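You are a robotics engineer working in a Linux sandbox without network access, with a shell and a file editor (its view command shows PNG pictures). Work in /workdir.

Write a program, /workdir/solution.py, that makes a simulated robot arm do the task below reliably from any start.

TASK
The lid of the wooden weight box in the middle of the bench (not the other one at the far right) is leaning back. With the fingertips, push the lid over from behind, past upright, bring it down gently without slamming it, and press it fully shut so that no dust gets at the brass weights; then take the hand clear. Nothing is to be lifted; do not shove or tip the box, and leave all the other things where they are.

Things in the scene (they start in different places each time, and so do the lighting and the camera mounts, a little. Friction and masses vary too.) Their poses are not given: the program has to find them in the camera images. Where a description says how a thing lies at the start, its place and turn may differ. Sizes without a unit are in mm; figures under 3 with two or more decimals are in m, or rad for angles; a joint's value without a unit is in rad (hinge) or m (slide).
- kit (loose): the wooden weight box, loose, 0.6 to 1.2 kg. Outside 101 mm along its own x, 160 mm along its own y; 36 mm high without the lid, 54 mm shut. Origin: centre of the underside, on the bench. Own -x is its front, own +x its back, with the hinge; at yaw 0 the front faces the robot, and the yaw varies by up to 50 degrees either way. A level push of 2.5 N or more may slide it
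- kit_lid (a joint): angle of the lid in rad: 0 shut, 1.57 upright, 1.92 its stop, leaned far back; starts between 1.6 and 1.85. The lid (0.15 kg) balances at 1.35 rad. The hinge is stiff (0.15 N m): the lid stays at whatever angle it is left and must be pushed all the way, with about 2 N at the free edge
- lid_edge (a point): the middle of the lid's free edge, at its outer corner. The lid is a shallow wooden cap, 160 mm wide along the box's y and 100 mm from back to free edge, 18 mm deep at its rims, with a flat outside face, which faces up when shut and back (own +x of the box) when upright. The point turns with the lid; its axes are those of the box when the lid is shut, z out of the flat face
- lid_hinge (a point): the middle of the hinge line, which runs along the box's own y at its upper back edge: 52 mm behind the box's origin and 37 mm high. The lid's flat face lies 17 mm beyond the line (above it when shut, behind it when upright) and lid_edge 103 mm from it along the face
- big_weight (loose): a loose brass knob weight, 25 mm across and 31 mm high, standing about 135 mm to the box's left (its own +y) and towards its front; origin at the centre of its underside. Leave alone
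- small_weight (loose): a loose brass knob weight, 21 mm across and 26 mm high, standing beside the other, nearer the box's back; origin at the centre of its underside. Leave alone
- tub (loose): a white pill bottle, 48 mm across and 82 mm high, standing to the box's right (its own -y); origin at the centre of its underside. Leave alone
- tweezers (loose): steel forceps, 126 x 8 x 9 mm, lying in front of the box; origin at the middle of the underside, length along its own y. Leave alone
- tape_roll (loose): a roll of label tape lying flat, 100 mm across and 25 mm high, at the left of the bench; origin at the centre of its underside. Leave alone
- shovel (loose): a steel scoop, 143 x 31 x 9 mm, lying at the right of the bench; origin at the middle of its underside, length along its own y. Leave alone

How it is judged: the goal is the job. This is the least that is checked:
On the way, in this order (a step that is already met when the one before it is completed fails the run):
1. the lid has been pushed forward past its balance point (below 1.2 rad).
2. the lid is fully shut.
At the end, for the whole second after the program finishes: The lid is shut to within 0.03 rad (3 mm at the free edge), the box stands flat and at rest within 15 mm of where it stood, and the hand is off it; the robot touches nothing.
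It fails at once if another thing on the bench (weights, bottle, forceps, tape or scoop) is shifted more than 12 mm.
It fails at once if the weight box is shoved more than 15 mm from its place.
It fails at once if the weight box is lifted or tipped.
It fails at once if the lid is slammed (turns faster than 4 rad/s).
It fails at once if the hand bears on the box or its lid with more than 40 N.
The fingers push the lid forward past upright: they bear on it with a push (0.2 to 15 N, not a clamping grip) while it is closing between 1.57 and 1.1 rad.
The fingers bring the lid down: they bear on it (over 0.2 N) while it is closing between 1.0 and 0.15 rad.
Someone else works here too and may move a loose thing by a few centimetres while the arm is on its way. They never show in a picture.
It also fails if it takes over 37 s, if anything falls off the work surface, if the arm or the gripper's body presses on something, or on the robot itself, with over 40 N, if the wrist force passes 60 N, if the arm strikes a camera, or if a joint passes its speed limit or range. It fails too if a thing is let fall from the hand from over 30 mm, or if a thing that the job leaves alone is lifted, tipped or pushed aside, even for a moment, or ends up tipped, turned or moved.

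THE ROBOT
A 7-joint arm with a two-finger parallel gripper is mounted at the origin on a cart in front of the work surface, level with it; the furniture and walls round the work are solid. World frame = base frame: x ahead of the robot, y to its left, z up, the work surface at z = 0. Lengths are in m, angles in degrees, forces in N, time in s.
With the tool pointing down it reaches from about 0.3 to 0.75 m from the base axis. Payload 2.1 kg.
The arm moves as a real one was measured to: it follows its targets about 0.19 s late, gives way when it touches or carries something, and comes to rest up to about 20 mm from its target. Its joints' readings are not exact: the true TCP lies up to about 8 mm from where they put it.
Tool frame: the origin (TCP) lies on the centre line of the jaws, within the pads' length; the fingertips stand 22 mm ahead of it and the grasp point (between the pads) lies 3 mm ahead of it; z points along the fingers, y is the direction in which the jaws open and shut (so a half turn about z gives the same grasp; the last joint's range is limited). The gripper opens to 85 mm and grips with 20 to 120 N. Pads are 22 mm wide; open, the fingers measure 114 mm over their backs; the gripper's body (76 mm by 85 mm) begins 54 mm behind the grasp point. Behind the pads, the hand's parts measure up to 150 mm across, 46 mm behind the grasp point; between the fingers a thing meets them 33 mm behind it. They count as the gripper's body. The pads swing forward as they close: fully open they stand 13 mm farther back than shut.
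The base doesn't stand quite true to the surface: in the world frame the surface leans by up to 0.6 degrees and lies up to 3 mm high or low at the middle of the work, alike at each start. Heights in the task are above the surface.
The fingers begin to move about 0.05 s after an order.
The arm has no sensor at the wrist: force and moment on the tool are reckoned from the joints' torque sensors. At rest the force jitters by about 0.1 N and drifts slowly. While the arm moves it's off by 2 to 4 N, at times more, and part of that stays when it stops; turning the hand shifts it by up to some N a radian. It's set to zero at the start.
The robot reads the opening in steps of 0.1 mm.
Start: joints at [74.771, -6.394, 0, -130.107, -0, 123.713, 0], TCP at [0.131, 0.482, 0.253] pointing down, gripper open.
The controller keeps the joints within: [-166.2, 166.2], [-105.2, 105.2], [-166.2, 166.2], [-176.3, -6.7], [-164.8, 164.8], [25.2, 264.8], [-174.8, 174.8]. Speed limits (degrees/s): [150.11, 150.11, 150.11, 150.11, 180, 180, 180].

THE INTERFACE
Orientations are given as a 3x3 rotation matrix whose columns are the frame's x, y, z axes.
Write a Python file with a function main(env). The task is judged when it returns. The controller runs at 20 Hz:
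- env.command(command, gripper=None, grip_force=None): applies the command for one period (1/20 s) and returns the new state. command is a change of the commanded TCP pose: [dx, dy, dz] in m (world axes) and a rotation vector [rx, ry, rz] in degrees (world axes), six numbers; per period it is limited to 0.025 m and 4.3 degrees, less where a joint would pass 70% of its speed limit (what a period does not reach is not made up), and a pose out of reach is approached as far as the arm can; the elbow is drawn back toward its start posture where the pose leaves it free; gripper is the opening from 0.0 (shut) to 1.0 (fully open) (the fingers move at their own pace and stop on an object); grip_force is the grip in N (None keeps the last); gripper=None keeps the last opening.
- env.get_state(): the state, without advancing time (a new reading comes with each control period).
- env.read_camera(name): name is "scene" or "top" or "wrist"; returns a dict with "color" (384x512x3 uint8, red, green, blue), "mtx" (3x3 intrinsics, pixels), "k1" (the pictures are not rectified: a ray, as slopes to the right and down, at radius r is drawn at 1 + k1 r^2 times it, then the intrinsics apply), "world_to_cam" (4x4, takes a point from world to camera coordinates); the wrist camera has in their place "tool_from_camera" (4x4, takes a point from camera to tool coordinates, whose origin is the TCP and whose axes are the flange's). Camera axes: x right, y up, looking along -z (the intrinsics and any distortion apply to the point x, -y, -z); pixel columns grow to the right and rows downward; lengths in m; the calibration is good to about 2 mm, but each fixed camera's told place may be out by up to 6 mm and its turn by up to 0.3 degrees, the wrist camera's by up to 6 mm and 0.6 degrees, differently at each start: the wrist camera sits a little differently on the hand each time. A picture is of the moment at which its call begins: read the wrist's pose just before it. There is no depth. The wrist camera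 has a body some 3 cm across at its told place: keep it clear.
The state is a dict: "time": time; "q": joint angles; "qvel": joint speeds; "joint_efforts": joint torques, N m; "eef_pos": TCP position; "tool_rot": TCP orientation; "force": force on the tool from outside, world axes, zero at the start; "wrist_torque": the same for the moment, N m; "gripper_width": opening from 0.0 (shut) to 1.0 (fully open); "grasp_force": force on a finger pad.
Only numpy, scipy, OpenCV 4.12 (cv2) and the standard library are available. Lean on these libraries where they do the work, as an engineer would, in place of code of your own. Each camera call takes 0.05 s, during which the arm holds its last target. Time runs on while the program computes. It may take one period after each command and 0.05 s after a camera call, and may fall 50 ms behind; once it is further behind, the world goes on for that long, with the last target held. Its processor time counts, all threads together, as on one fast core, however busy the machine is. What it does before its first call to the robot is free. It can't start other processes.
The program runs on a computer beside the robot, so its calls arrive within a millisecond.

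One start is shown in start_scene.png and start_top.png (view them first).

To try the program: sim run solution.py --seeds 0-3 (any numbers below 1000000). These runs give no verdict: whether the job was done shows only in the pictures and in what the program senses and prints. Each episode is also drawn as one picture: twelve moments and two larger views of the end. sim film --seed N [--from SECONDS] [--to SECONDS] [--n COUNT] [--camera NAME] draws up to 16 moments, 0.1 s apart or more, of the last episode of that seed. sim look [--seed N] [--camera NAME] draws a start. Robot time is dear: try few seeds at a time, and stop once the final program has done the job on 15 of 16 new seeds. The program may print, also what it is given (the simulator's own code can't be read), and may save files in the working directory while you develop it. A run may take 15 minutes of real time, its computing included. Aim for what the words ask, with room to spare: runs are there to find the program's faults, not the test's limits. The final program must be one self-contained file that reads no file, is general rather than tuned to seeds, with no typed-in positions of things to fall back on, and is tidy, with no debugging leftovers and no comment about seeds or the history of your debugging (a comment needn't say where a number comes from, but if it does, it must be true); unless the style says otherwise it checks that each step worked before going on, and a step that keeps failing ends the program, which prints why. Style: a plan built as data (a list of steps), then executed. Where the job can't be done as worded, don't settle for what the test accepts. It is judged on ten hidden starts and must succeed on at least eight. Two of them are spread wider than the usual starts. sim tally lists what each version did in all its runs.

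View /workdir/start_scene.png

View /workdir/start_top.png

```bash
cd /workdir; ls -la; sim --help; sim run --help; sim look --help; sim film --help; python3 -V; nproc
```

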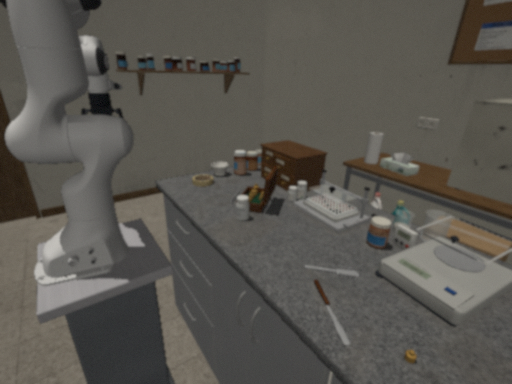

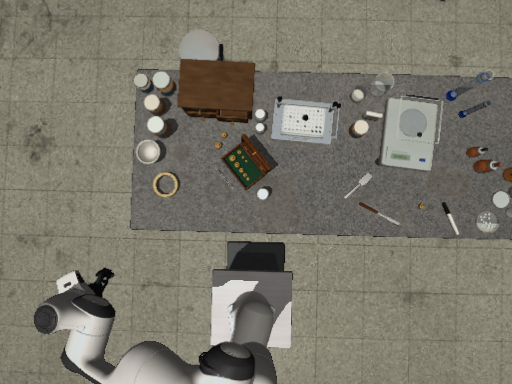

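```text
total 580
drwxr-xr-x  3 agent agent   4096 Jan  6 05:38 .
drwxr-xr-x 23 root  root    4096 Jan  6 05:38 ..
drwxr-xr-x  2 agent agent   4096 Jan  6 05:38 pics
-rw-r--r--  1 agent agent 265276 Jan  1  1970 start_scene.png
-rw-r--r--  1 agent agent 313917 Jan  1  1970 start_top.png
usage: sim [-h] {run,look,film,tally} ...

positional arguments:
  {run,look,film,tally}

options:
  -h, --help            show this help message and exit
usage: sim run [-h] [--seeds SEEDS] [--film] program

positional arguments:
  program

options:
  -h, --help     show this help message and exit
  --seeds SEEDS
  --film
usage: sim look [-h] [--seed SEED] [--camera CAMERA]

options:
  -h, --help       show this help message and exit
  --seed SEED
  --camera CAMERA
usage: sim film [-h] [--seed SEED] [--from START] [--to STOP] [--n N]
                [--camera CAMERA]

options:
  -h, --help       show this help message and exit
  --seed SEED
  --from START
  --to STOP
  --n N
  --camera CAMERA
Python 3.13.15
4
```

```bash
cd /workdir; for s in 1 2 3; do sim look --seed $s --camera top; done; sim look --seed 1 --camera wrist; sim look --seed 1; ls pics; python3 -c "import cv2,scipy,numpy; print(cv2.__version__, scipy.__version__, numpy.__version__)"; python3 -c "import matplotlib"; sim tally
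```

```text
picture: /workdir/pics/look_1.png
picture: /workdir/pics/look_2.png
picture: /workdir/pics/look_3.png
picture: /workdir/pics/look_4.png
picture: /workdir/pics/look_5.png
look_1.png
look_2.png
look_3.png
look_4.png
look_5.png
4.12.0 1.16.1 2.3.5
no runs yet
Traceback (most recent call last):
  File "<string>", line 1, in <module>
    import matplotlib
ModuleNotFoundError: No module named 'matplotlib'
```

View /workdir/pics/look_1.png

View /workdir/pics/look_2.png

View /workdir/pics/look_3.png

View /workdir/pics/look_4.png

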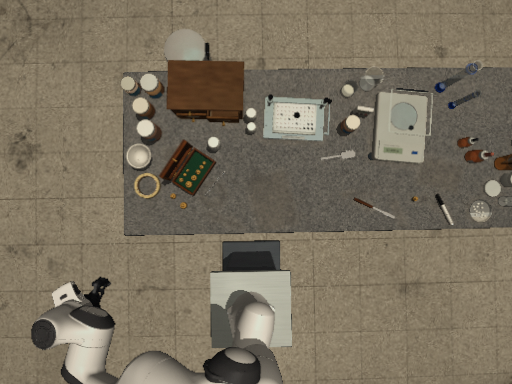

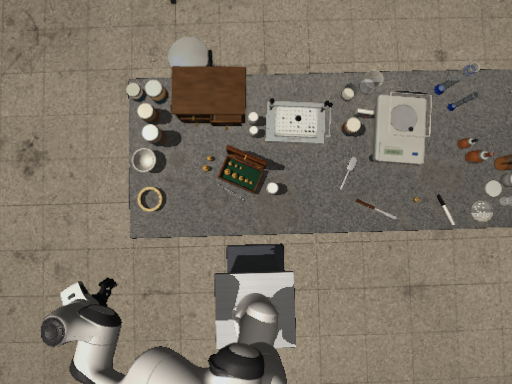

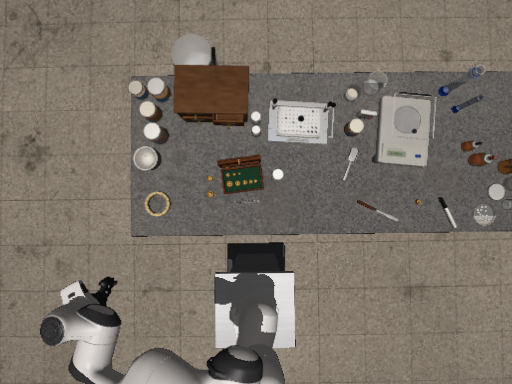

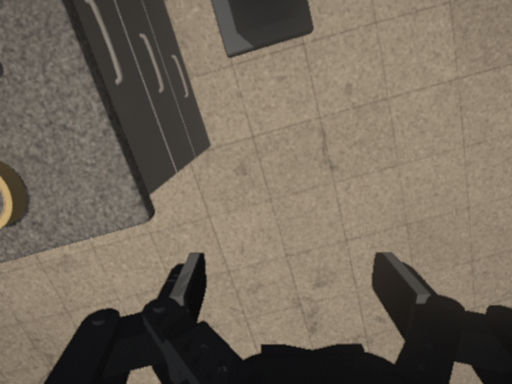

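```bash
cd /workdir; mkdir -p dev data; cat > dev/probe0.py <<'E'
import numpy as np, pickle, time, os
def main(env):
    s=env.get_state(); d={'state':s}
    for n in ('top','scene','wrist'):
        d[n]=env.read_camera(n)
        print(n,{k:np.round(v,4).tolist() for k,v in d[n].items() if k!='color'})
    print(s)
    k=len([f for f in os.listdir('/workdir/data') if f.startswith('p0_')])
    pickle.dump(d,open(f'/workdir/data/p0_{k}.pkl','wb'))
E
sim run dev/probe0.py --seeds 0-1; ls data
```

```text
seed 0: ran (1.45 s)
  peaks (forces smoothed over 0.04 s; joint_speed as a share of its limit): {'wrist_N': 0.04, 'joint_speed': 0.0}
  printed:
    top {'mtx': [[356.7376, 0.0, 255.7374], [0.0, 356.7376, 184.699], [0.0, 0.0, 1.0]], 'k1': -0.0296, 'world_to_cam': [[0.0027, -1.0, 0.0074, -0.0056], [0.9984, 0.0031, 0.0558, -0.5219], [-0.0559, 0.0072, 0.9984, -1.3925], [0.0, 0.0, 0.0, 1.0]]}
    scene {'mtx': [[278.23, 0.0, 251.3955], [0.0, 278.23, 191.7892], [0.0, 0.0, 1.0]], 'k1': 0.0088, 'world_to_cam': [[0.8207, -0.5707, -0.0285, -0.4202], [0.2352, 0.2919, 0.9271, -0.2055], [-0.5207, -0.7675, 0.3738, -0.8135], [0.0, 0.0, 0.0, 1.0]]}
    wrist {'mtx': [[287.7596, 0.0, 258.1609], [0.0, 287.7596, 195.1236], [0.0, 0.0, 1.0]], 'k1': -0.0377, 'tool_from_camera': [[-0.0011, -0.9539, -0.3001, -0.075], [-1.0, 0.001, 0.0005, 0.0213], [-0.0002, 0.3001, -0.9539, -0.1208], [0.0, 0.0, 0.0, 1.0]]}
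    {'time': 0.0, 'q': array([ 7.47708949e+01, -6.04225139e+00,  1.94741531e-04, -1.30091015e+02,
           -4.25665393e-06,  1.23718636e+02,  1.92516583e-04]), 'qvel': array([-0.15943932, -0.06910984, -0.13854401,  0.00621049,  0.07570085,
            0.22776644,  0.04744914]), 'joint_efforts': array([ -0.02824044, -27.5944721 ,  -0.10965279,  23.37435961,
             0.6621992 ,   2.54120325,   0.03050039]), 'eef_pos': array([0.13124557, 0.48210219, 0.2503812 ]), 'tool_rot': array([[ 2.62674937e-01,  9.64883199e-01, -1.51307979e-03],
           [ 9.64867182e-01, -2.62679295e-01, -5.55957008e-03],
           [-5.76179050e-03,  4.38688284e-07, -9.99983401e-01]]), 'force': array([0., 0., 0.]), 'wrist_torque': array([-0.00200417, -0.00129637, -0.00301459]), 'grasp_force': 0.0, 'gripper_width': 1.000327868852459}
seed 1: ran (1.45 s)
  peaks (forces smoothed over 0.04 s; joint_speed as a share of its limit): {'wrist_N': 0.04, 'joint_speed': 0.0}
  printed:
    top {'mtx': [[356.7376, 0.0, 255.7374], [0.0, 356.7376, 184.699], [0.0, 0.0, 1.0]], 'k1': -0.0296, 'world_to_cam': [[-0.0193, -0.9997, 0.0118, -0.0128], [0.9993, -0.0189, 0.0315, -0.4875], [-0.0313, 0.0124, 0.9994, -1.4003], [0.0, 0.0, 0.0, 1.0]]}
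    scene {'mtx': [[278.23, 0.0, 251.3955], [0.0, 278.23, 191.7892], [0.0, 0.0, 1.0]], 'k1': 0.0088, 'world_to_cam': [[0.8201, -0.5722, -0.0011, -0.4374], [0.216, 0.3078, 0.9266, -0.2046], [-0.5298, -0.7602, 0.376, -0.7874], [0.0, 0.0, 0.0, 1.0]]}
    wrist {'mtx': [[287.7596, 0.0, 258.1609], [0.0, 287.7596, 195.1236], [0.0, 0.0, 1.0]], 'k1': -0.0377, 'tool_from_camera': [[-0.0011, -0.9539, -0.3001, -0.075], [-1.0, 0.001, 0.0005, 0.0213], [-0.0002, 0.3001, -0.9539, -0.1208], [0.0, 0.0, 0.0, 1.0]]}
    {'time': 0.0, 'q': array([ 7.47710170e+01, -6.04213947e+00,  2.44198909e-05, -1.30091137e+02,
            3.02436721e-05,  1.23718959e+02, -4.88829938e-05]), 'qvel': array([-0.13583427, -0.00916149,  0.16942963,  0.14585677,  0.09596358,
            0.10523784,  0.09369572]), 'joint_efforts': array([-2.64959878e-02, -2.75814917e+01, -1.03412652e-01,  2.33898113e+01,
            6.73761943e-01,  2.54618862e+00,  3.02971509e-02]), 'eef_pos': array([0.13124596, 0.48210254, 0.25037975]), 'tool_rot': array([[ 2.62671990e-01,  9.64884001e-01, -1.51345902e-03],
           [ 9.64867994e-01, -2.62676350e-01, -5.55784709e-03],
           [-5.76022763e-03, -3.97408175e-07, -9.99983410e-01]]), 'force': array([0., 0., 0.]), 'wrist_torque': array([ 0.00297482, -0.00680626,  0.0020137 ]), 'grasp_force': 0.0, 'gripper_width': 1.000327868852459}
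2 run
p0_0.pkl
p0_1.pkl
```

```bash
cd /workdir; cat > dev/v.py <<'E'
import pickle,cv2,numpy as np
ims=[]
for k in (0,1):
    d=pickle.load(open(f'data/p0_{k}.pkl','rb'))
    t=d['top']['color'][40:240,110:360]; s=d['scene']['color'][110:270,160:360]
    ims.append(np.hstack([cv2.resize(t,(750,600),interpolation=cv2.INTER_CUBIC),cv2.resize(s,(750,600),interpolation=cv2.INTER_CUBIC)]))
    for n in('top','scene'): print(np.linalg.inv(d[n]['world_to_cam'])[:3,3])
cv2.imwrite('data/v.png',np.vstack(ims)[...,::-1])
E
python3 dev/v.py
```

View /workdir/data/v.png

```text
[ 0.44309623 -0.00457253  1.41503898]
[-0.01426371 -0.78582492  0.48512379]
[0.44332922 0.00614444 1.41945887]
[-0.0304402  -0.80422515  0.48259708]
```

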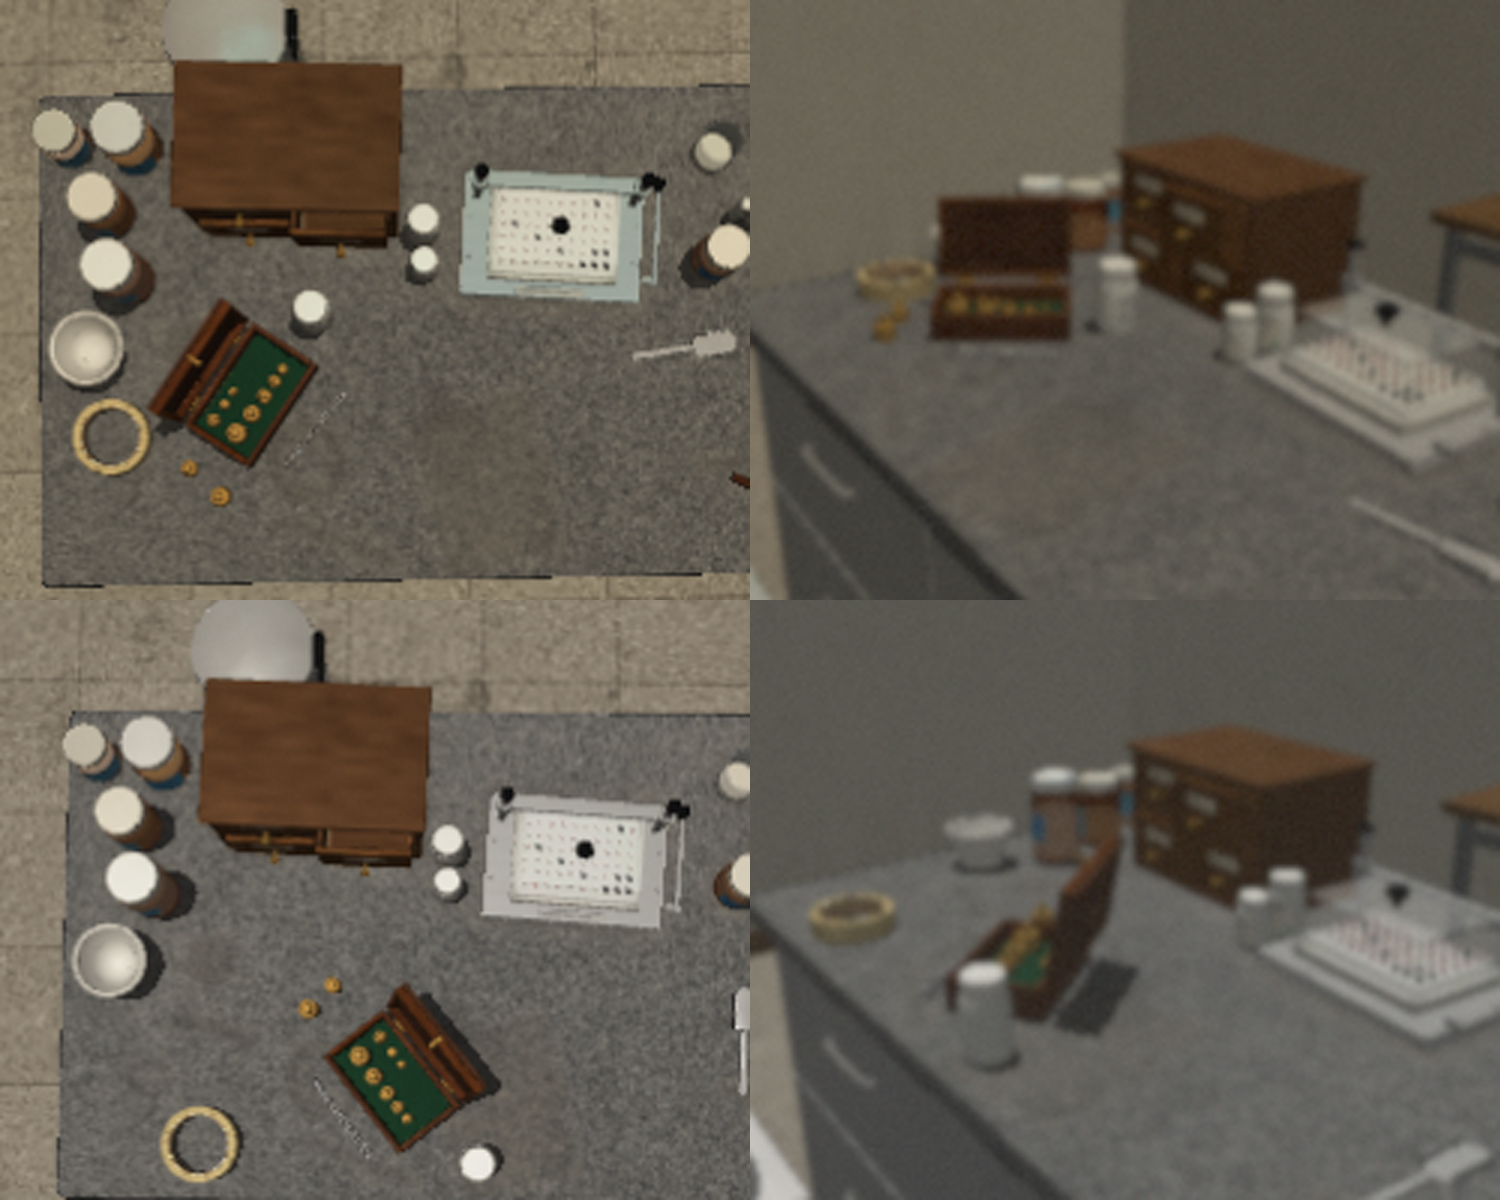

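```bash
cd /workdir; cat > dev/probe1.py <<'E'
import numpy as np, pickle, cv2
from scipy.spatial.transform import Rotation as Ro
def rays(cam,T,px):
    K=np.array(cam['mtx']); p=cv2.undistortPoints(px.reshape(-1,1,2).astype(float),K,np.array([cam['k1'],0,0,0])).reshape(-1,2)
    return np.c_[p[:,0],-p[:,1],-np.ones(len(p))]@T[:3,:3].T
def coarse(cam):
    im=cam['color'].astype(float); r,g,b=im[...,0],im[...,1],im[...,2]
    m=((g>1.4*r)&(g>1.15*b)&(g>20)).astype(np.uint8)
    m=cv2.morphologyEx(m,cv2.MORPH_CLOSE,np.ones((5,5)))
    n,l,st,_=cv2.connectedComponentsWithStats(m); k=1+np.argmax(st[1:,4])
    T=np.linalg.inv(cam['world_to_cam']); d=rays(cam,T,np.argwhere(l==k)[:,::-1])
    P=T[:3,3]+d*((0.03-T[2,3])/d[:,2])[:,None]
    (x,y),(w,h),a=cv2.minAreaRect((P[:,:2]*1000).astype(np.float32))
    if w>h:a+=90
    a=(a+90)%180-90
    print(x,y,w,h,a); return x/1000,y/1000,np.radians(a)
def main(env):
    log=[];pics=[]
    top=env.read_camera('top'); sc=env.read_camera('scene'); x,y,a=coarse(top)
    B=Ro.from_euler('z',a).as_matrix(); o=np.array([x,y,0])
    s=env.get_state(); hist=[(s['eef_pos'],Ro.from_matrix(s['tool_rot']))]*5
    def step(p,R,k=0.1):
        s=env.get_state(); pd,Rd=hist[-4]
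        dp=p-hist[-1][0]+k*(pd-s['eef_pos'])
        dr=(R*hist[-1][1].inv()).as_rotvec()+k*(Rd*Ro.from_matrix(s['tool_rot']).inv()).as_rotvec()
        hist.append((p,R)); s=env.command(np.r_[dp,np.degrees(dr)],gripper=0.0); log.append((p,R.as_matrix(),dp,dr,s))
    def move(p,R,T):
        p0,R0=hist[-1]; n=int(T*20); rv=(R*R0.inv()).as_rotvec()
        for i in range(1,n+1):
            f=(1-np.cos(np.pi*i/n))/2; step(p0+f*(p-p0),Ro.from_rotvec(rv*f)*R0)
        for i in range(16): step(p,R)
    def snap():
        s=env.get_state(); pics.append((s,env.read_camera('wrist'),env.read_camera('top'),env.read_camera('scene')))
    R=Ro.from_matrix(B@np.diag([1,-1,-1.]))
    snap()
    move(o+B@[0.02,0,0.25],R,3); snap()
    move(o+B@[0.06,0,0.20],R,1); snap()
    move(o+B@[0.12,0,0.20],R,1); snap()
    for i in range(1,81):
        th=1.9-1.9*(1-np.cos(np.pi*i/80))/2*0.6
        step(o+B@np.array([0.12+0.1*(np.cos(1.9)-np.cos(th)),0,0.20+0.1*(np.sin(th)-np.sin(1.9))]),R)
    move(hist[-1][0],R,0.1); snap()
    pickle.dump(dict(top=top,scene=sc,log=log,pics=pics,c=(x,y,a)),open(f'/workdir/data/p1_{int(x*1000)}_{int(y*1000)}.pkl','wb'))
E
sim run dev/probe1.py --seeds 1-2; ls data pics
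```

```text
seed 1: ran (14.45 s)
  peaks (forces smoothed over 0.04 s; joint_speed as a share of its limit): {'wrist_N': 0.63, 'joint_speed': 0.17}
  printed:
    543.287353515625 219.28274536132812 78.78941345214844 139.95008850097656 55.22390365600586
seed 2: ran (14.45 s)
  peaks (forces smoothed over 0.04 s; joint_speed as a share of its limit): {'wrist_N': 0.78, 'joint_speed': 0.21}
  printed:
    549.3218994140625 42.549171447753906 140.29476928710938 81.03536224365234 -24.8880615234375
seed 1 drawn, picture: /workdir/pics/film_4_1.png
seed 2 drawn, picture: /workdir/pics/film_4_2.png
2 run
data:
p0_0.pkl
p0_1.pkl
p1_543_219.pkl
p1_549_42.pkl
v.png

pics:
film_4_1.png
film_4_2.png
look_1.png
look_2.png
look_3.png
look_4.png
look_5.png
```

```bash
cd /workdir; cat > dev/v.py <<'E'
import pickle,cv2,numpy as np,glob
from scipy.spatial.transform import Rotation as Ro
np.set_printoptions(precision=1,suppress=True,linewidth=200)
rows=[]
for f in sorted(glob.glob('data/p1_*')):
    d=pickle.load(open(f,'rb'))
    rows.append(np.vstack([p[1]['color'] for p in d['pics'][1:]]))
    c=np.cumsum([l[2] for l in d['log']],0)+d['pics'][0][0]['eef_pos']
    for i in range(3,len(d['log']),4):
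        l=d['log'][i]; s=l[4]; ld=d['log'][i-3]
        print(i,round(s['time'],2),l[0]*1000,'err',(s['eef_pos']-ld[0])*1000,'cmd-ref',(c[i]-l[0])*1000,'rot',np.degrees(Ro.from_matrix(s['tool_rot']@ld[1].T).as_rotvec()),'F',s['force'])
cv2.imwrite('data/v.png',(255*(np.hstack(rows)[...,::-1]/255)**0.7).astype(np.uint8))
E
python3 dev/v.py
```

View /workdir/data/v.png

View /workdir/pics/film_4_2.png

```text
3 0.45 [135.9 479.4 250.4] err [-0.2  0.2  0. ] cmd-ref [-0. -0. -0.] rot [0. 0. 0.] F [-0.2  0.6  0.1]
7 0.65 [149.5 471.5 250.4] err [-3.3  3.1 -0. ] cmd-ref [ 0.5 -0.4 -0. ] rot [ 0.   0.1 -0.1] F [0.7 2.5 0.2]
11 0.85 [171.7 458.6 250.3] err [-5.8  6.8 -1.6] cmd-ref [ 2.3 -2.2  0.2] rot [-0.2  0.2 -0.7] F [-0.2  0.3  1.1]
15 1.05 [201.3 441.3 250.3] err [-4.2  8.4 -4.2] cmd-ref [ 4.5 -5.3  1.3] rot [-0.4  0.6 -0.8] F [ 0.   0.5 -0.9]
19 1.25 [237.1 420.5 250.3] err [-1.   6.4 -3.6] cmd-ref [ 5.7 -8.4  3. ] rot [-0.4  0.6 -0.6] F [0.2 0.7 1. ]
23 1.45 [277.5 397.  250.2] err [ 0.3  2.6 -0.7] cmd-ref [  5.8 -10.5   4. ] rot [-0.2  0.4 -0.3] F [ 0.3  1.5 -0.2]
27 1.65 [320.8 371.8 250.2] err [-0.6 -0.8  1.1] cmd-ref [  5.8 -11.    3.9] rot [ 0.   0.3 -0.1] F [ 0.1  0.3 -0.5]
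31 1.85 [365.1 346.  250.2] err [-4.5 -5.1  1.3] cmd-ref [  6.5 -10.    3.5] rot [0.5 0.1 0. ] F [ 0.5  1.2 -0.4]
35 2.05 [408.4 320.8 250.1] err [-9.1 -8.8  2.9] cmd-ref [ 9.1 -7.3  2.8] rot [ 0.9 -0.1  0.1] F [ 1.1 -0.5 -1.4]
39 2.25 [448.8 297.3 250.1] err [-7.1 -8.   4. ] cmd-ref [12.7 -3.8  1.4] rot [ 0.6 -0.9  0.3] F [ 0.9  3.  -0.2]
43 2.45 [484.6 276.5 250.1] err [-1.7 -4.6  1.9] cmd-ref [14.7 -1.  -0. ] rot [ 0.1 -1.6  0.3] F [ 0.3  0.5 -1.1]
47 2.65 [514.3 259.2 250. ] err [ 3.  -1.  -1.5] cmd-ref [14.6  0.2 -0.3] rot [-0.  -1.6  0.2] F [0.2 0.1 0.2]
51 2.85 [536.4 246.4 250. ] err [ 5.  -0.4 -2.9] cmd-ref [13.1  0.4  0.6] rot [-0.3 -1.  -0. ] F [-0.1 -0.1  0.2]
55 3.05 [550.1 238.4 250. ] err [ 6.5 -1.8 -2.2] cmd-ref [10.9  0.7  1.7] rot [-0.5 -0.5 -0.2] F [ 0.7  0.4 -0. ]
59 3.25 [554.7 235.7 250. ] err [ 7.3 -2.4 -1.3] cmd-ref [8.1 1.6 2.5] rot [-0.5 -0.2 -0.2] F [ 1.4  0.5 -1.6]
63 3.45 [554.7 235.7 250. ] err [ 7.2 -1.1 -1.2] cmd-ref [5.2 2.4 2.9] rot [-0.4  0.  -0.2] F [-1.1  1.   0.8]
67 3.65 [554.7 235.7 250. ] err [ 5.9  1.9 -1.8] cmd-ref [2.5 2.4 3.5] rot [-0.2  0.2  0.1] F [-0.5  0.4 -0.7]
71 3.85 [554.7 235.7 250. ] err [ 5.3  3.2 -2.4] cmd-ref [0.2 1.4 4.3] rot [-0.   0.3  0.2] F [-0.8  2.2 -2. ]
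75 4.05 [554.7 235.7 250. ] err [ 5.2  3.3 -2.9] cmd-ref [-1.9  0.1  5.4] rot [0.2 0.4 0.2] F [-1.4  1.7 -0.7]
79 4.4 [556.9 238.8 245.2] err [ 5.   3.4 -1.9] cmd-ref [-4.  -1.3  6.4] rot [0.4 0.5 0.2] F [-1.9  1.2 -1.6]
83 4.6 [562.6 247.1 232.7] err [0.5 1.1 4.4] cmd-ref [-5.5 -2.4  6.4] rot [0.5 0.6 0.4] F [-1.  -0.1  0.8]
87 4.8 [569.6 257.2 217.3] err [-8.4 -3.1 11.5] cmd-ref [-4.3 -2.2  3.3] rot [0.4 1.  0.9] F [1.  1.1 0.9]
91 5.0 [575.3 265.4 204.8] err [-12.1  -5.1   7.5] cmd-ref [-0.2 -0.5 -1. ] rot [0.3 0.9 1.2] F [-2.   0.   0.1]
95 5.2 [577.5 268.6 200. ] err [-10.6  -3.7  -1.7] cmd-ref [ 4.6  1.4 -2.6] rot [0.  0.7 0.9] F [ 0.8  1.6 -0.1]
99 5.4 [577.5 268.6 200. ] err [-4.5  0.1 -6.7] cmd-ref [ 8.   2.3 -1. ] rot [-0.   0.5  0.5] F [ 0.3 -0.1  1.5]
103 5.6 [577.5 268.6 200. ] err [ 0.9  1.5 -4. ] cmd-ref [8.9 2.  1.5] rot [0.2 0.1 0.1] F [-3.5  1.6 -0.4]
107 5.8 [577.5 268.6 200. ] err [ 3.7  1.5 -1.3] cmd-ref [8.  1.4 2.5] rot [ 0.3 -0.3 -0. ] F [-0.3 -0.9  0.2]
111 6.0 [577.5 268.6 200. ] err [ 3.9  1.6 -1.2] cmd-ref [6.5 0.8 3. ] rot [ 0.2 -0.3 -0.1] F [-2.3 -0.1  0.1]
115 6.35 [580.8 273.3 200. ] err [ 3.5  1.6 -1.4] cmd-ref [5.  0.1 3.6] rot [ 0.2 -0.3 -0.1] F [-2.8  0.1 -0.7]
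119 6.55 [589.3 285.6 200. ] err [-0.2 -1.3  0.6] cmd-ref [ 4.1 -0.2  3.9] rot [ 0.3 -0.6 -0. ] F [ 0.5  2.  -0.4]
123 6.75 [599.9 300.8 200. ] err [-3.6 -2.8  3.1] cmd-ref [4.7 0.6 3.3] rot [ 0.5 -0.8  0. ] F [-1.1 -0.5 -0.4]
127 6.95 [608.5 313.1 200. ] err [-4.3 -2.6  2.6] cmd-ref [6.4 1.8 2. ] rot [ 0.4 -0.6  0.1] F [-1.3  1.2  1.7]
131 7.15 [611.7 317.8 200. ] err [-1.2 -0.4 -0.1] cmd-ref [7.7 2.6 1.3] rot [ 0.2 -0.2  0.1] F [ 0.1  1.  -0.9]
135 7.35 [611.7 317.8 200. ] err [ 3.7  2.8 -2.6] cmd-ref [7.4 2.3 1.8] rot [-0.  -0.1  0. ] F [-0.4 -0.3  0.2]
139 7.55 [611.7 317.8 200. ] err [ 5.2  3.5 -2.6] cmd-ref [5.6 1.  2.9] rot [-0.2 -0.   0. ] F [-2.1  0.7  0. ]
143 7.75 [611.7 317.8 200. ] err [ 5.5  3.2 -2.3] cmd-ref [ 3.5 -0.4  3.9] rot [-0.2 -0.  -0. ] F [0.2 0.3 0.8]
147 7.95 [611.7 317.8 200. ] err [ 5.7  2.8 -2.3] cmd-ref [ 1.3 -1.6  4.8] rot [-0.2 -0.  -0. ] F [ 0.5 -0.6  0.9]
151 8.3 [611.4 317.3 200.2] err [ 5.8  2.6 -2.4] cmd-ref [-1.1 -2.7  5.7] rot [-0.1  0.  -0.1] F [ 0.4 -0.1  1.7]
155 8.5 [610.2 315.7 200.9] err [ 6.5  3.2 -2.5] cmd-ref [-3.4 -3.8  6.7] rot [-0.1  0.  -0. ] F [-0.1  0.1  1.7]
159 8.7 [608.3 313.  201.8] err [ 6.9  3.4 -1.6] cmd-ref [-6.2 -5.2  7.6] rot [-0.1  0.  -0.1] F [-0.7 -0.   0.1]
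163 8.9 [605.8 309.2 203. ] err [ 4.6  2.2 -0.3] cmd-ref [-8.7 -6.4  8. ] rot [-0.2  0.2 -0.2] F [-0.9  0.   0.4]
167 9.1 [602.5 304.6 204.1] err [1.3 0.6 0.9] cmd-ref [-10.  -7.   8.] rot [-0.3  0.6 -0.4] F [-0.4 -0.7 -0.1]
171 9.3 [598.7 299.  204.9] err [-1.8 -0.7  1.6] cmd-ref [-10.   -7.1   7.5] rot [-0.5  0.9 -0.5] F [-0.2  2.4 -0.4]
175 9.5 [594.3 292.8 205.4] err [-2.5 -0.9  1.7] cmd-ref [-9.1 -6.7  6.8] rot [-0.5  0.9 -0.8] F [0.6 0.  1. ]
179 9.7 [589.6 286.  205.2] err [-1.6 -0.3  0.9] cmd-ref [-8.2 -6.4  6.2] rot [-0.4  0.5 -1. ] F [0.3 2.  0.7]
183 9.9 [584.7 278.9 204.2] err [-0.8  0.3  0.2] cmd-ref [-7.7 -6.4  5.9] rot [-0.3  0.3 -1.2] F [-1.8  2.  -0.7]
187 10.1 [579.7 271.7 202.5] err [-0.4  0.4  0.2] cmd-ref [-7.5 -6.6  5.9] rot [-0.1  0.1 -1. ] F [-0.2  0.4  0.3]
191 10.3 [574.8 264.7 200. ] err [-0.2 -0.   0.3] cmd-ref [-7.3 -6.7  5.8] rot [-0.   0.1 -0.6] F [ 0.6  1.3 -1.4]
195 10.5 [570.2 258.  196.8] err [-0.4 -0.3  0.4] cmd-ref [-7.2 -6.6  5.6] rot [ 0.   0.1 -0.3] F [1.3 2.6 0.5]
199 10.7 [566.  251.9 193.1] err [-0.6 -0.3  0.3] cmd-ref [-7.  -6.5  5.5] rot [ 0.   0.1 -0.1] F [-0.1  1.  -1.1]
203 10.9 [562.2 246.6 189.2] err [-0.9 -0.4  0.2] cmd-ref [-6.7 -6.3  5.4] rot [0.  0.1 0. ] F [ 0.5  0.5 -0.2]
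207 11.1 [559.1 242.  185.3] err [-1.  -0.4  0. ] cmd-ref [-6.4 -6.2  5.3] rot [0. 0. 0.] F [-0.7  1.3 -1.7]
211 11.3 [556.5 238.3 181.7] err [-1.1 -0.5 -0.1] cmd-ref [-5.9 -6.   5.3] rot [0. 0. 0.] F [ 0.7 -0.4 -0.9]
215 11.5 [554.5 235.4 178.6] err [-1.  -0.6 -0.2] cmd-ref [-5.5 -5.7  5.4] rot [0. 0. 0.] F [0.7 0.1 0.6]
219 11.7 [553.1 233.4 176.3] err [-1.  -0.7 -0.3] cmd-ref [-5.1 -5.5  5.4] rot [-0.  0.  0.] F [-0.9  0.1 -1. ]
223 11.9 [552.2 232.2 174.8] err [-0.9 -0.6 -0.3] cmd-ref [-4.7 -5.2  5.6] rot [-0.  0.  0.] F [ 0.2 -0.5 -0.5]
227 12.1 [551.9 231.8 174.3] err [-0.9 -0.5 -0.3] cmd-ref [-4.4 -5.   5.7] rot [ 0. -0.  0.] F [ 0.1 -0.9  0.5]
231 12.3 [551.9 231.8 174.3] err [-0.8 -0.4 -0.3] cmd-ref [-4.  -4.8  5.8] rot [ 0. -0.  0.] F [0.1 0.  0.9]
235 12.5 [551.9 231.8 174.3] err [-0.8 -0.3 -0.2] cmd-ref [-3.7 -4.7  5.9] rot [ 0. -0.  0.] F [-0.3  0.1  1.4]
239 12.7 [551.9 231.8 174.3] err [-0.8 -0.3 -0.2] cmd-ref [-3.4 -4.5  6. ] rot [ 0.  -0.   0.1] F [-0.6  0.6  1.9]
243 12.9 [551.9 231.8 174.3] err [-0.8 -0.3 -0.2] cmd-ref [-3.  -4.4  6.1] rot [ 0.  -0.   0.1] F [-0.5  0.7  1.6]
3 0.45 [136.  477.2 250.4] err [-0.2  0.3  0. ] cmd-ref [-0. -0. -0.] rot [0.  0.  0.1] F [-0.   0.1  0.1]
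7 0.65 [150.1 462.7 250.4] err [-2.5  5.3 -1. ] cmd-ref [ 0.4 -0.7  0. ] rot [-0.1  0.1  1.1] F [-0.6  0.5 -0.5]
11 0.85 [172.9 439.3 250.3] err [-2.7 10.5 -4.8] cmd-ref [ 1.5 -3.8  1. ] rot [-0.6  0.4  1.6] F [-1.6  1.6 -0.1]
15 1.05 [203.4 408.  250.3] err [-1.3 11.2 -4.8] cmd-ref [ 2.4 -8.2  3.1] rot [-0.6  0.9  1.4] F [ 0.2 -0.  -0.1]
19 1.25 [240.3 370.1 250.3] err [ 0.5  7.9 -1.2] cmd-ref [  2.7 -12.3   4.5] rot [-0.3  0.8  1.1] F [ 0.3 -0.5 -0.1]
23 1.45 [282.  327.3 250.2] err [1.  2.8 1.7] cmd-ref [  2.3 -14.7   4.5] rot [-0.1  0.4  0.9] F [-0.3 -1.7  0.1]
27 1.65 [326.6 281.5 250.2] err [-0.6 -1.7  2.5] cmd-ref [  2.1 -15.1   3.6] rot [-0.   0.1  0.7] F [-1.  -0.6  0. ]
31 1.85 [372.2 234.7 250.2] err [-3.  -3.9  2.2] cmd-ref [  2.7 -14.    2.7] rot [ 0.1 -0.   0.5] F [-1.3 -0.9 -0.7]
35 2.05 [416.8 188.9 250.1] err [-9.5 -6.2  1.8] cmd-ref [  4.8 -12.1   1.9] rot [ 0.7 -0.4  0.4] F [-1.6 -2.8 -0.6]
39 2.25 [458.4 146.1 250.1] err [-12.7  -6.4   2.9] cmd-ref [ 9.3 -9.5  1. ] rot [ 0.8 -0.8  0.2] F [-2.9 -1.2  0.1]
43 2.45 [495.3 108.2 250.1] err [-8.5 -6.1  3.4] cmd-ref [14.  -7.  -0.3] rot [-0.3 -1.2  0.2] F [-1.  -0.4 -0.1]
47 2.65 [525.8  76.9 250. ] err [-1.4 -3.4  1.1] cmd-ref [16.3 -4.9 -1.4] rot [-0.7 -1.3 -0.1] F [-1.8 -0.4  0.4]
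51 2.85 [548.6  53.5 250. ] err [ 5.1 -2.  -2.6] cmd-ref [15.8 -3.9 -1.3] rot [-0.8 -1.2 -0.4] F [-2.2 -1.1 -0.6]
55 3.05 [562.7  39.  250. ] err [ 7.6 -2.8 -4.2] cmd-ref [13.3 -3.   0.1] rot [-0.8 -0.5 -0.7] F [-1.9 -1.8 -0.3]
59 3.25 [567.5  34.1 250. ] err [ 8.6 -5.2 -3.4] cmd-ref [10.1 -1.5  1.7] rot [-0.8 -0.  -1. ] F [-0.5 -2.  -0.1]
63 3.45 [567.5  34.1 250. ] err [ 9.1 -5.6 -2.2] cmd-ref [6.6 0.7 2.9] rot [-0.6  0.2 -1.2] F [-0.7 -1.  -0.5]
67 3.65 [567.5  34.1 250. ] err [ 8.6 -1.8 -2.6] cmd-ref [3.  2.4 3.8] rot [-0.5  0.3 -0.9] F [-1.6 -1.3 -0. ]
71 3.85 [567.5  34.1 250. ] err [ 8.4  0.7 -3.2] cmd-ref [-0.4  2.7  4.9] rot [-0.3  0.4 -0.7] F [-1.8 -0.4  1.8]
75 4.05 [567.5  34.1 250. ] err [ 8.3  1.2 -2.7] cmd-ref [-3.8  2.3  6.2] rot [-0.1  0.4 -0.7] F [ 0.  -2.4  0.4]
79 4.4 [570.9  32.5 245.2] err [6.9 1.4 0.7] cmd-ref [-6.9  1.8  6.3] rot [ 0.2  0.2 -0.7] F [ 2.3 -0.5  1.7]
83 4.6 [580.   28.3 232.7] err [-0.9  2.3  4.5] cmd-ref [-8.7  1.1  5.6] rot [ 0.2  0.6 -0.8] F [-0.4 -1.3 -0. ]
87 4.8 [591.2  23.1 217.3] err [-11.3   2.1  11.1] cmd-ref [-6.5  0.2  2.7] rot [ 0.2  0.9 -1.3] F [-1.1 -0.7  0.3]
91 5.0 [600.3  18.9 204.8] err [-14.4   0.1   8. ] cmd-ref [-1.4 -0.4 -1.7] rot [-0.3  0.6 -1.1] F [-1.9  0.3 -2. ]
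95 5.2 [603.7  17.3 200. ] err [-12.3  -1.5  -1.3] cmd-ref [ 4.2 -0.2 -3.4] rot [-0.5  0.5 -0.7] F [-3.2 -1.8 -0.2]
99 5.4 [603.7  17.3 200. ] err [-4.6 -2.1 -6.7] cmd-ref [ 8.1  0.6 -1.9] rot [-0.5  0.4 -0.3] F [-1.5 -1.1  0.8]
103 5.6 [603.7  17.3 200. ] err [ 1.5 -1.  -4.4] cmd-ref [8.9 1.3 0.6] rot [-0.3 -0.  -0.1] F [-1.2 -1.4 -0.8]
107 5.8 [603.7  17.3 200. ] err [ 4.2 -0.1 -1.8] cmd-ref [7.8 1.5 1.8] rot [-0.1 -0.4 -0. ] F [-2.1 -1.5  1.2]
111 6.0 [603.7  17.3 200. ] err [ 4.5  0.3 -1.6] cmd-ref [6.  1.5 2.5] rot [ 0.1 -0.4 -0. ] F [-2.3 -0.9  0.9]
115 6.35 [608.9  14.9 200. ] err [ 4.1  0.6 -1.9] cmd-ref [4.3 1.3 3.2] rot [ 0.2 -0.4 -0. ] F [-0.8 -1.7 -0.1]
119 6.55 [622.6   8.6 200. ] err [-0.6  2.2  0.4] cmd-ref [3.3 0.8 3.8] rot [ 0.3 -0.7 -0.1] F [-2.4 -1.4 -0.4]
123 6.75 [639.4   0.8 200. ] err [-4.8  2.1  3.3] cmd-ref [ 4.2 -0.1  3.1] rot [ 0.2 -1.  -0.1] F [-0.8 -0.8  0.4]
127 6.95 [653.   -5.5 200. ] err [-5.2  0.4  3. ] cmd-ref [ 6.3 -0.7  1.7] rot [ 0.  -0.7 -0.1] F [-2.  -0.4  1.3]
131 7.15 [658.2  -8.  200. ] err [-1.2 -1.1  0.1] cmd-ref [ 7.9 -0.6  0.9] rot [-0.2 -0.3 -0.1] F [-0.8 -0.8  0.4]
135 7.35 [658.2  -8.  200. ] err [ 4.6 -1.7 -2.7] cmd-ref [ 7.5 -0.1  1.3] rot [-0.1  0.  -0.1] F [-1.8  1.  -1.1]
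139 7.55 [658.2  -8.  200. ] err [ 6.2 -0.4 -2.8] cmd-ref [5.3 0.5 2.5] rot [0.  0.1 0. ] F [-3.2 -2.  -0.2]
143 7.75 [658.2  -8.  200. ] err [ 6.4  0.6 -2.7] cmd-ref [2.8 0.4 3.6] rot [0.2 0.1 0.1] F [-1.4 -1.9 -1.4]
147 7.95 [658.2  -8.  200. ] err [ 6.3  0.8 -2.8] cmd-ref [0.2 0.1 4.7] rot [0.3 0.1 0.1] F [-2.1 -2.  -1. ]
151 8.3 [657.6  -7.7 200.2] err [ 6.4  0.8 -2.9] cmd-ref [-2.3 -0.2  5.8] rot [0.4 0.1 0.1] F [-2.  -1.1 -0.7]
155 8.5 [655.8  -6.8 200.9] err [ 7.4  1.  -2.5] cmd-ref [-5.  -0.5  7. ] rot [0.5 0.1 0.1] F [-0.5 -2.6 -0.7]
159 8.7 [652.8  -5.5 201.8] err [ 7.9  0.9 -1. ] cmd-ref [-8.1 -0.9  7.7] rot [0.6 0.  0.2] F [-2.2 -1.6 -1.1]
163 8.9 [648.7  -3.5 203. ] err [5.2 0.4 0.1] cmd-ref [-10.9  -1.2   8. ] rot [0.5 0.2 0.4] F [ 0.5 -1.5 -1. ]
167 9.1 [643.5  -1.1 204.1] err [ 1.6 -0.1  0.9] cmd-ref [-12.4  -1.3   7.8] rot [0.4 0.5 0.8] F [-0.8  0.   1. ]
171 9.3 [637.4   1.7 204.9] err [-1.4 -0.6  1.3] cmd-ref [-12.6  -1.2   7.4] rot [0.4 0.9 1.1] F [-2.1 -1.5 -0.2]
175 9.5 [630.5   4.9 205.4] err [-3.2 -1.1  1.6] cmd-ref [-11.7  -0.9   6.8] rot [0.3 1.1 0.9] F [-1.7 -2.1 -0.2]
179 9.7 [623.    8.4 205.2] err [-2.3 -1.2  1.3] cmd-ref [-10.5  -0.4   6.2] rot [0.2 0.8 0.6] F [-1.8 -1.1 -0. ]
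183 9.9 [615.1  12.  204.2] err [-1.1 -1.1  0.6] cmd-ref [-9.8  0.   5.7] rot [0.2 0.5 0.2] F [-1.3 -2.5 -2.9]
187 10.1 [607.2  15.7 202.5] err [-0.5 -1.1  0.2] cmd-ref [-9.4  0.5  5.6] rot [0.1 0.3 0. ] F [-0.1 -2.3 -1.3]
191 10.3 [599.5  19.3 200. ] err [-0.3 -1.1  0.3] cmd-ref [-9.3  1.   5.5] rot [ 0.1  0.1 -0.1] F [-0.4 -1.4 -0.2]
195 10.5 [592.1  22.7 196.8] err [-0.5 -0.7  0.4] cmd-ref [-9.1  1.3  5.4] rot [ 0.1  0.1 -0.1] F [-2.6 -1.6 -1.1]
199 10.7 [585.4  25.8 193.1] err [-0.8 -0.1  0.4] cmd-ref [-8.9  1.5  5.2] rot [ 0.   0.1 -0. ] F [ 0.3 -0.8 -0. ]
203 10.9 [579.5  28.6 189.2] err [-1.   0.1  0.3] cmd-ref [-8.6  1.5  5. ] rot [ 0.  0. -0.] F [ 0.2 -2.5  0. ]
207 11.1 [574.4  30.9 185.3] err [-1.1  0.1  0.1] cmd-ref [-8.1  1.4  5. ] rot [-0.  0. -0.] F [-0.6 -1.1  0.7]
211 11.3 [570.3  32.8 181.7] err [-1.2  0.  -0. ] cmd-ref [-7.7  1.4  5. ] rot [-0.  0. -0.] F [-0.4 -1.2  1. ]
215 11.5 [567.1  34.3 178.6] err [-1.2  0.  -0.1] cmd-ref [-7.2  1.4  5. ] rot [-0.  0. -0.] F [-0.7 -2.9 -0.3]
219 11.7 [564.9  35.3 176.3] err [-1.2  0.  -0.2] cmd-ref [-6.7  1.4  5.1] rot [-0.  0. -0.] F [-1.1 -3.3  0.1]
223 11.9 [563.5  36.  174.8] err [-1.1  0.  -0.3] cmd-ref [-6.3  1.4  5.2] rot [-0.  0. -0.] F [-0.8 -1.5  0.7]
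227 12.1 [563.1  36.2 174.3] err [-1.   0.  -0.3] cmd-ref [-5.9  1.4  5.3] rot [-0. -0. -0.] F [-0.6 -1.8 -0.7]
231 12.3 [563.1  36.2 174.3] err [-0.9  0.  -0.3] cmd-ref [-5.5  1.4  5.4] rot [-0. -0. -0.] F [-0.3 -1.3 -0.6]
235 12.5 [563.1  36.2 174.3] err [-0.8  0.  -0.2] cmd-ref [-5.1  1.4  5.5] rot [-0. -0. -0.] F [-0.1 -1.8 -0.7]
239 12.7 [563.1  36.2 174.3] err [-0.8  0.  -0.2] cmd-ref [-4.8  1.4  5.6] rot [-0. -0. -0.] F [-0.4 -2.  -0.5]
243 12.9 [563.1  36.2 174.3] err [-0.8  0.  -0.2] cmd-ref [-4.5  1.3  5.7] rot [-0. -0. -0.] F [-0.6 -2.  -0.6]
```

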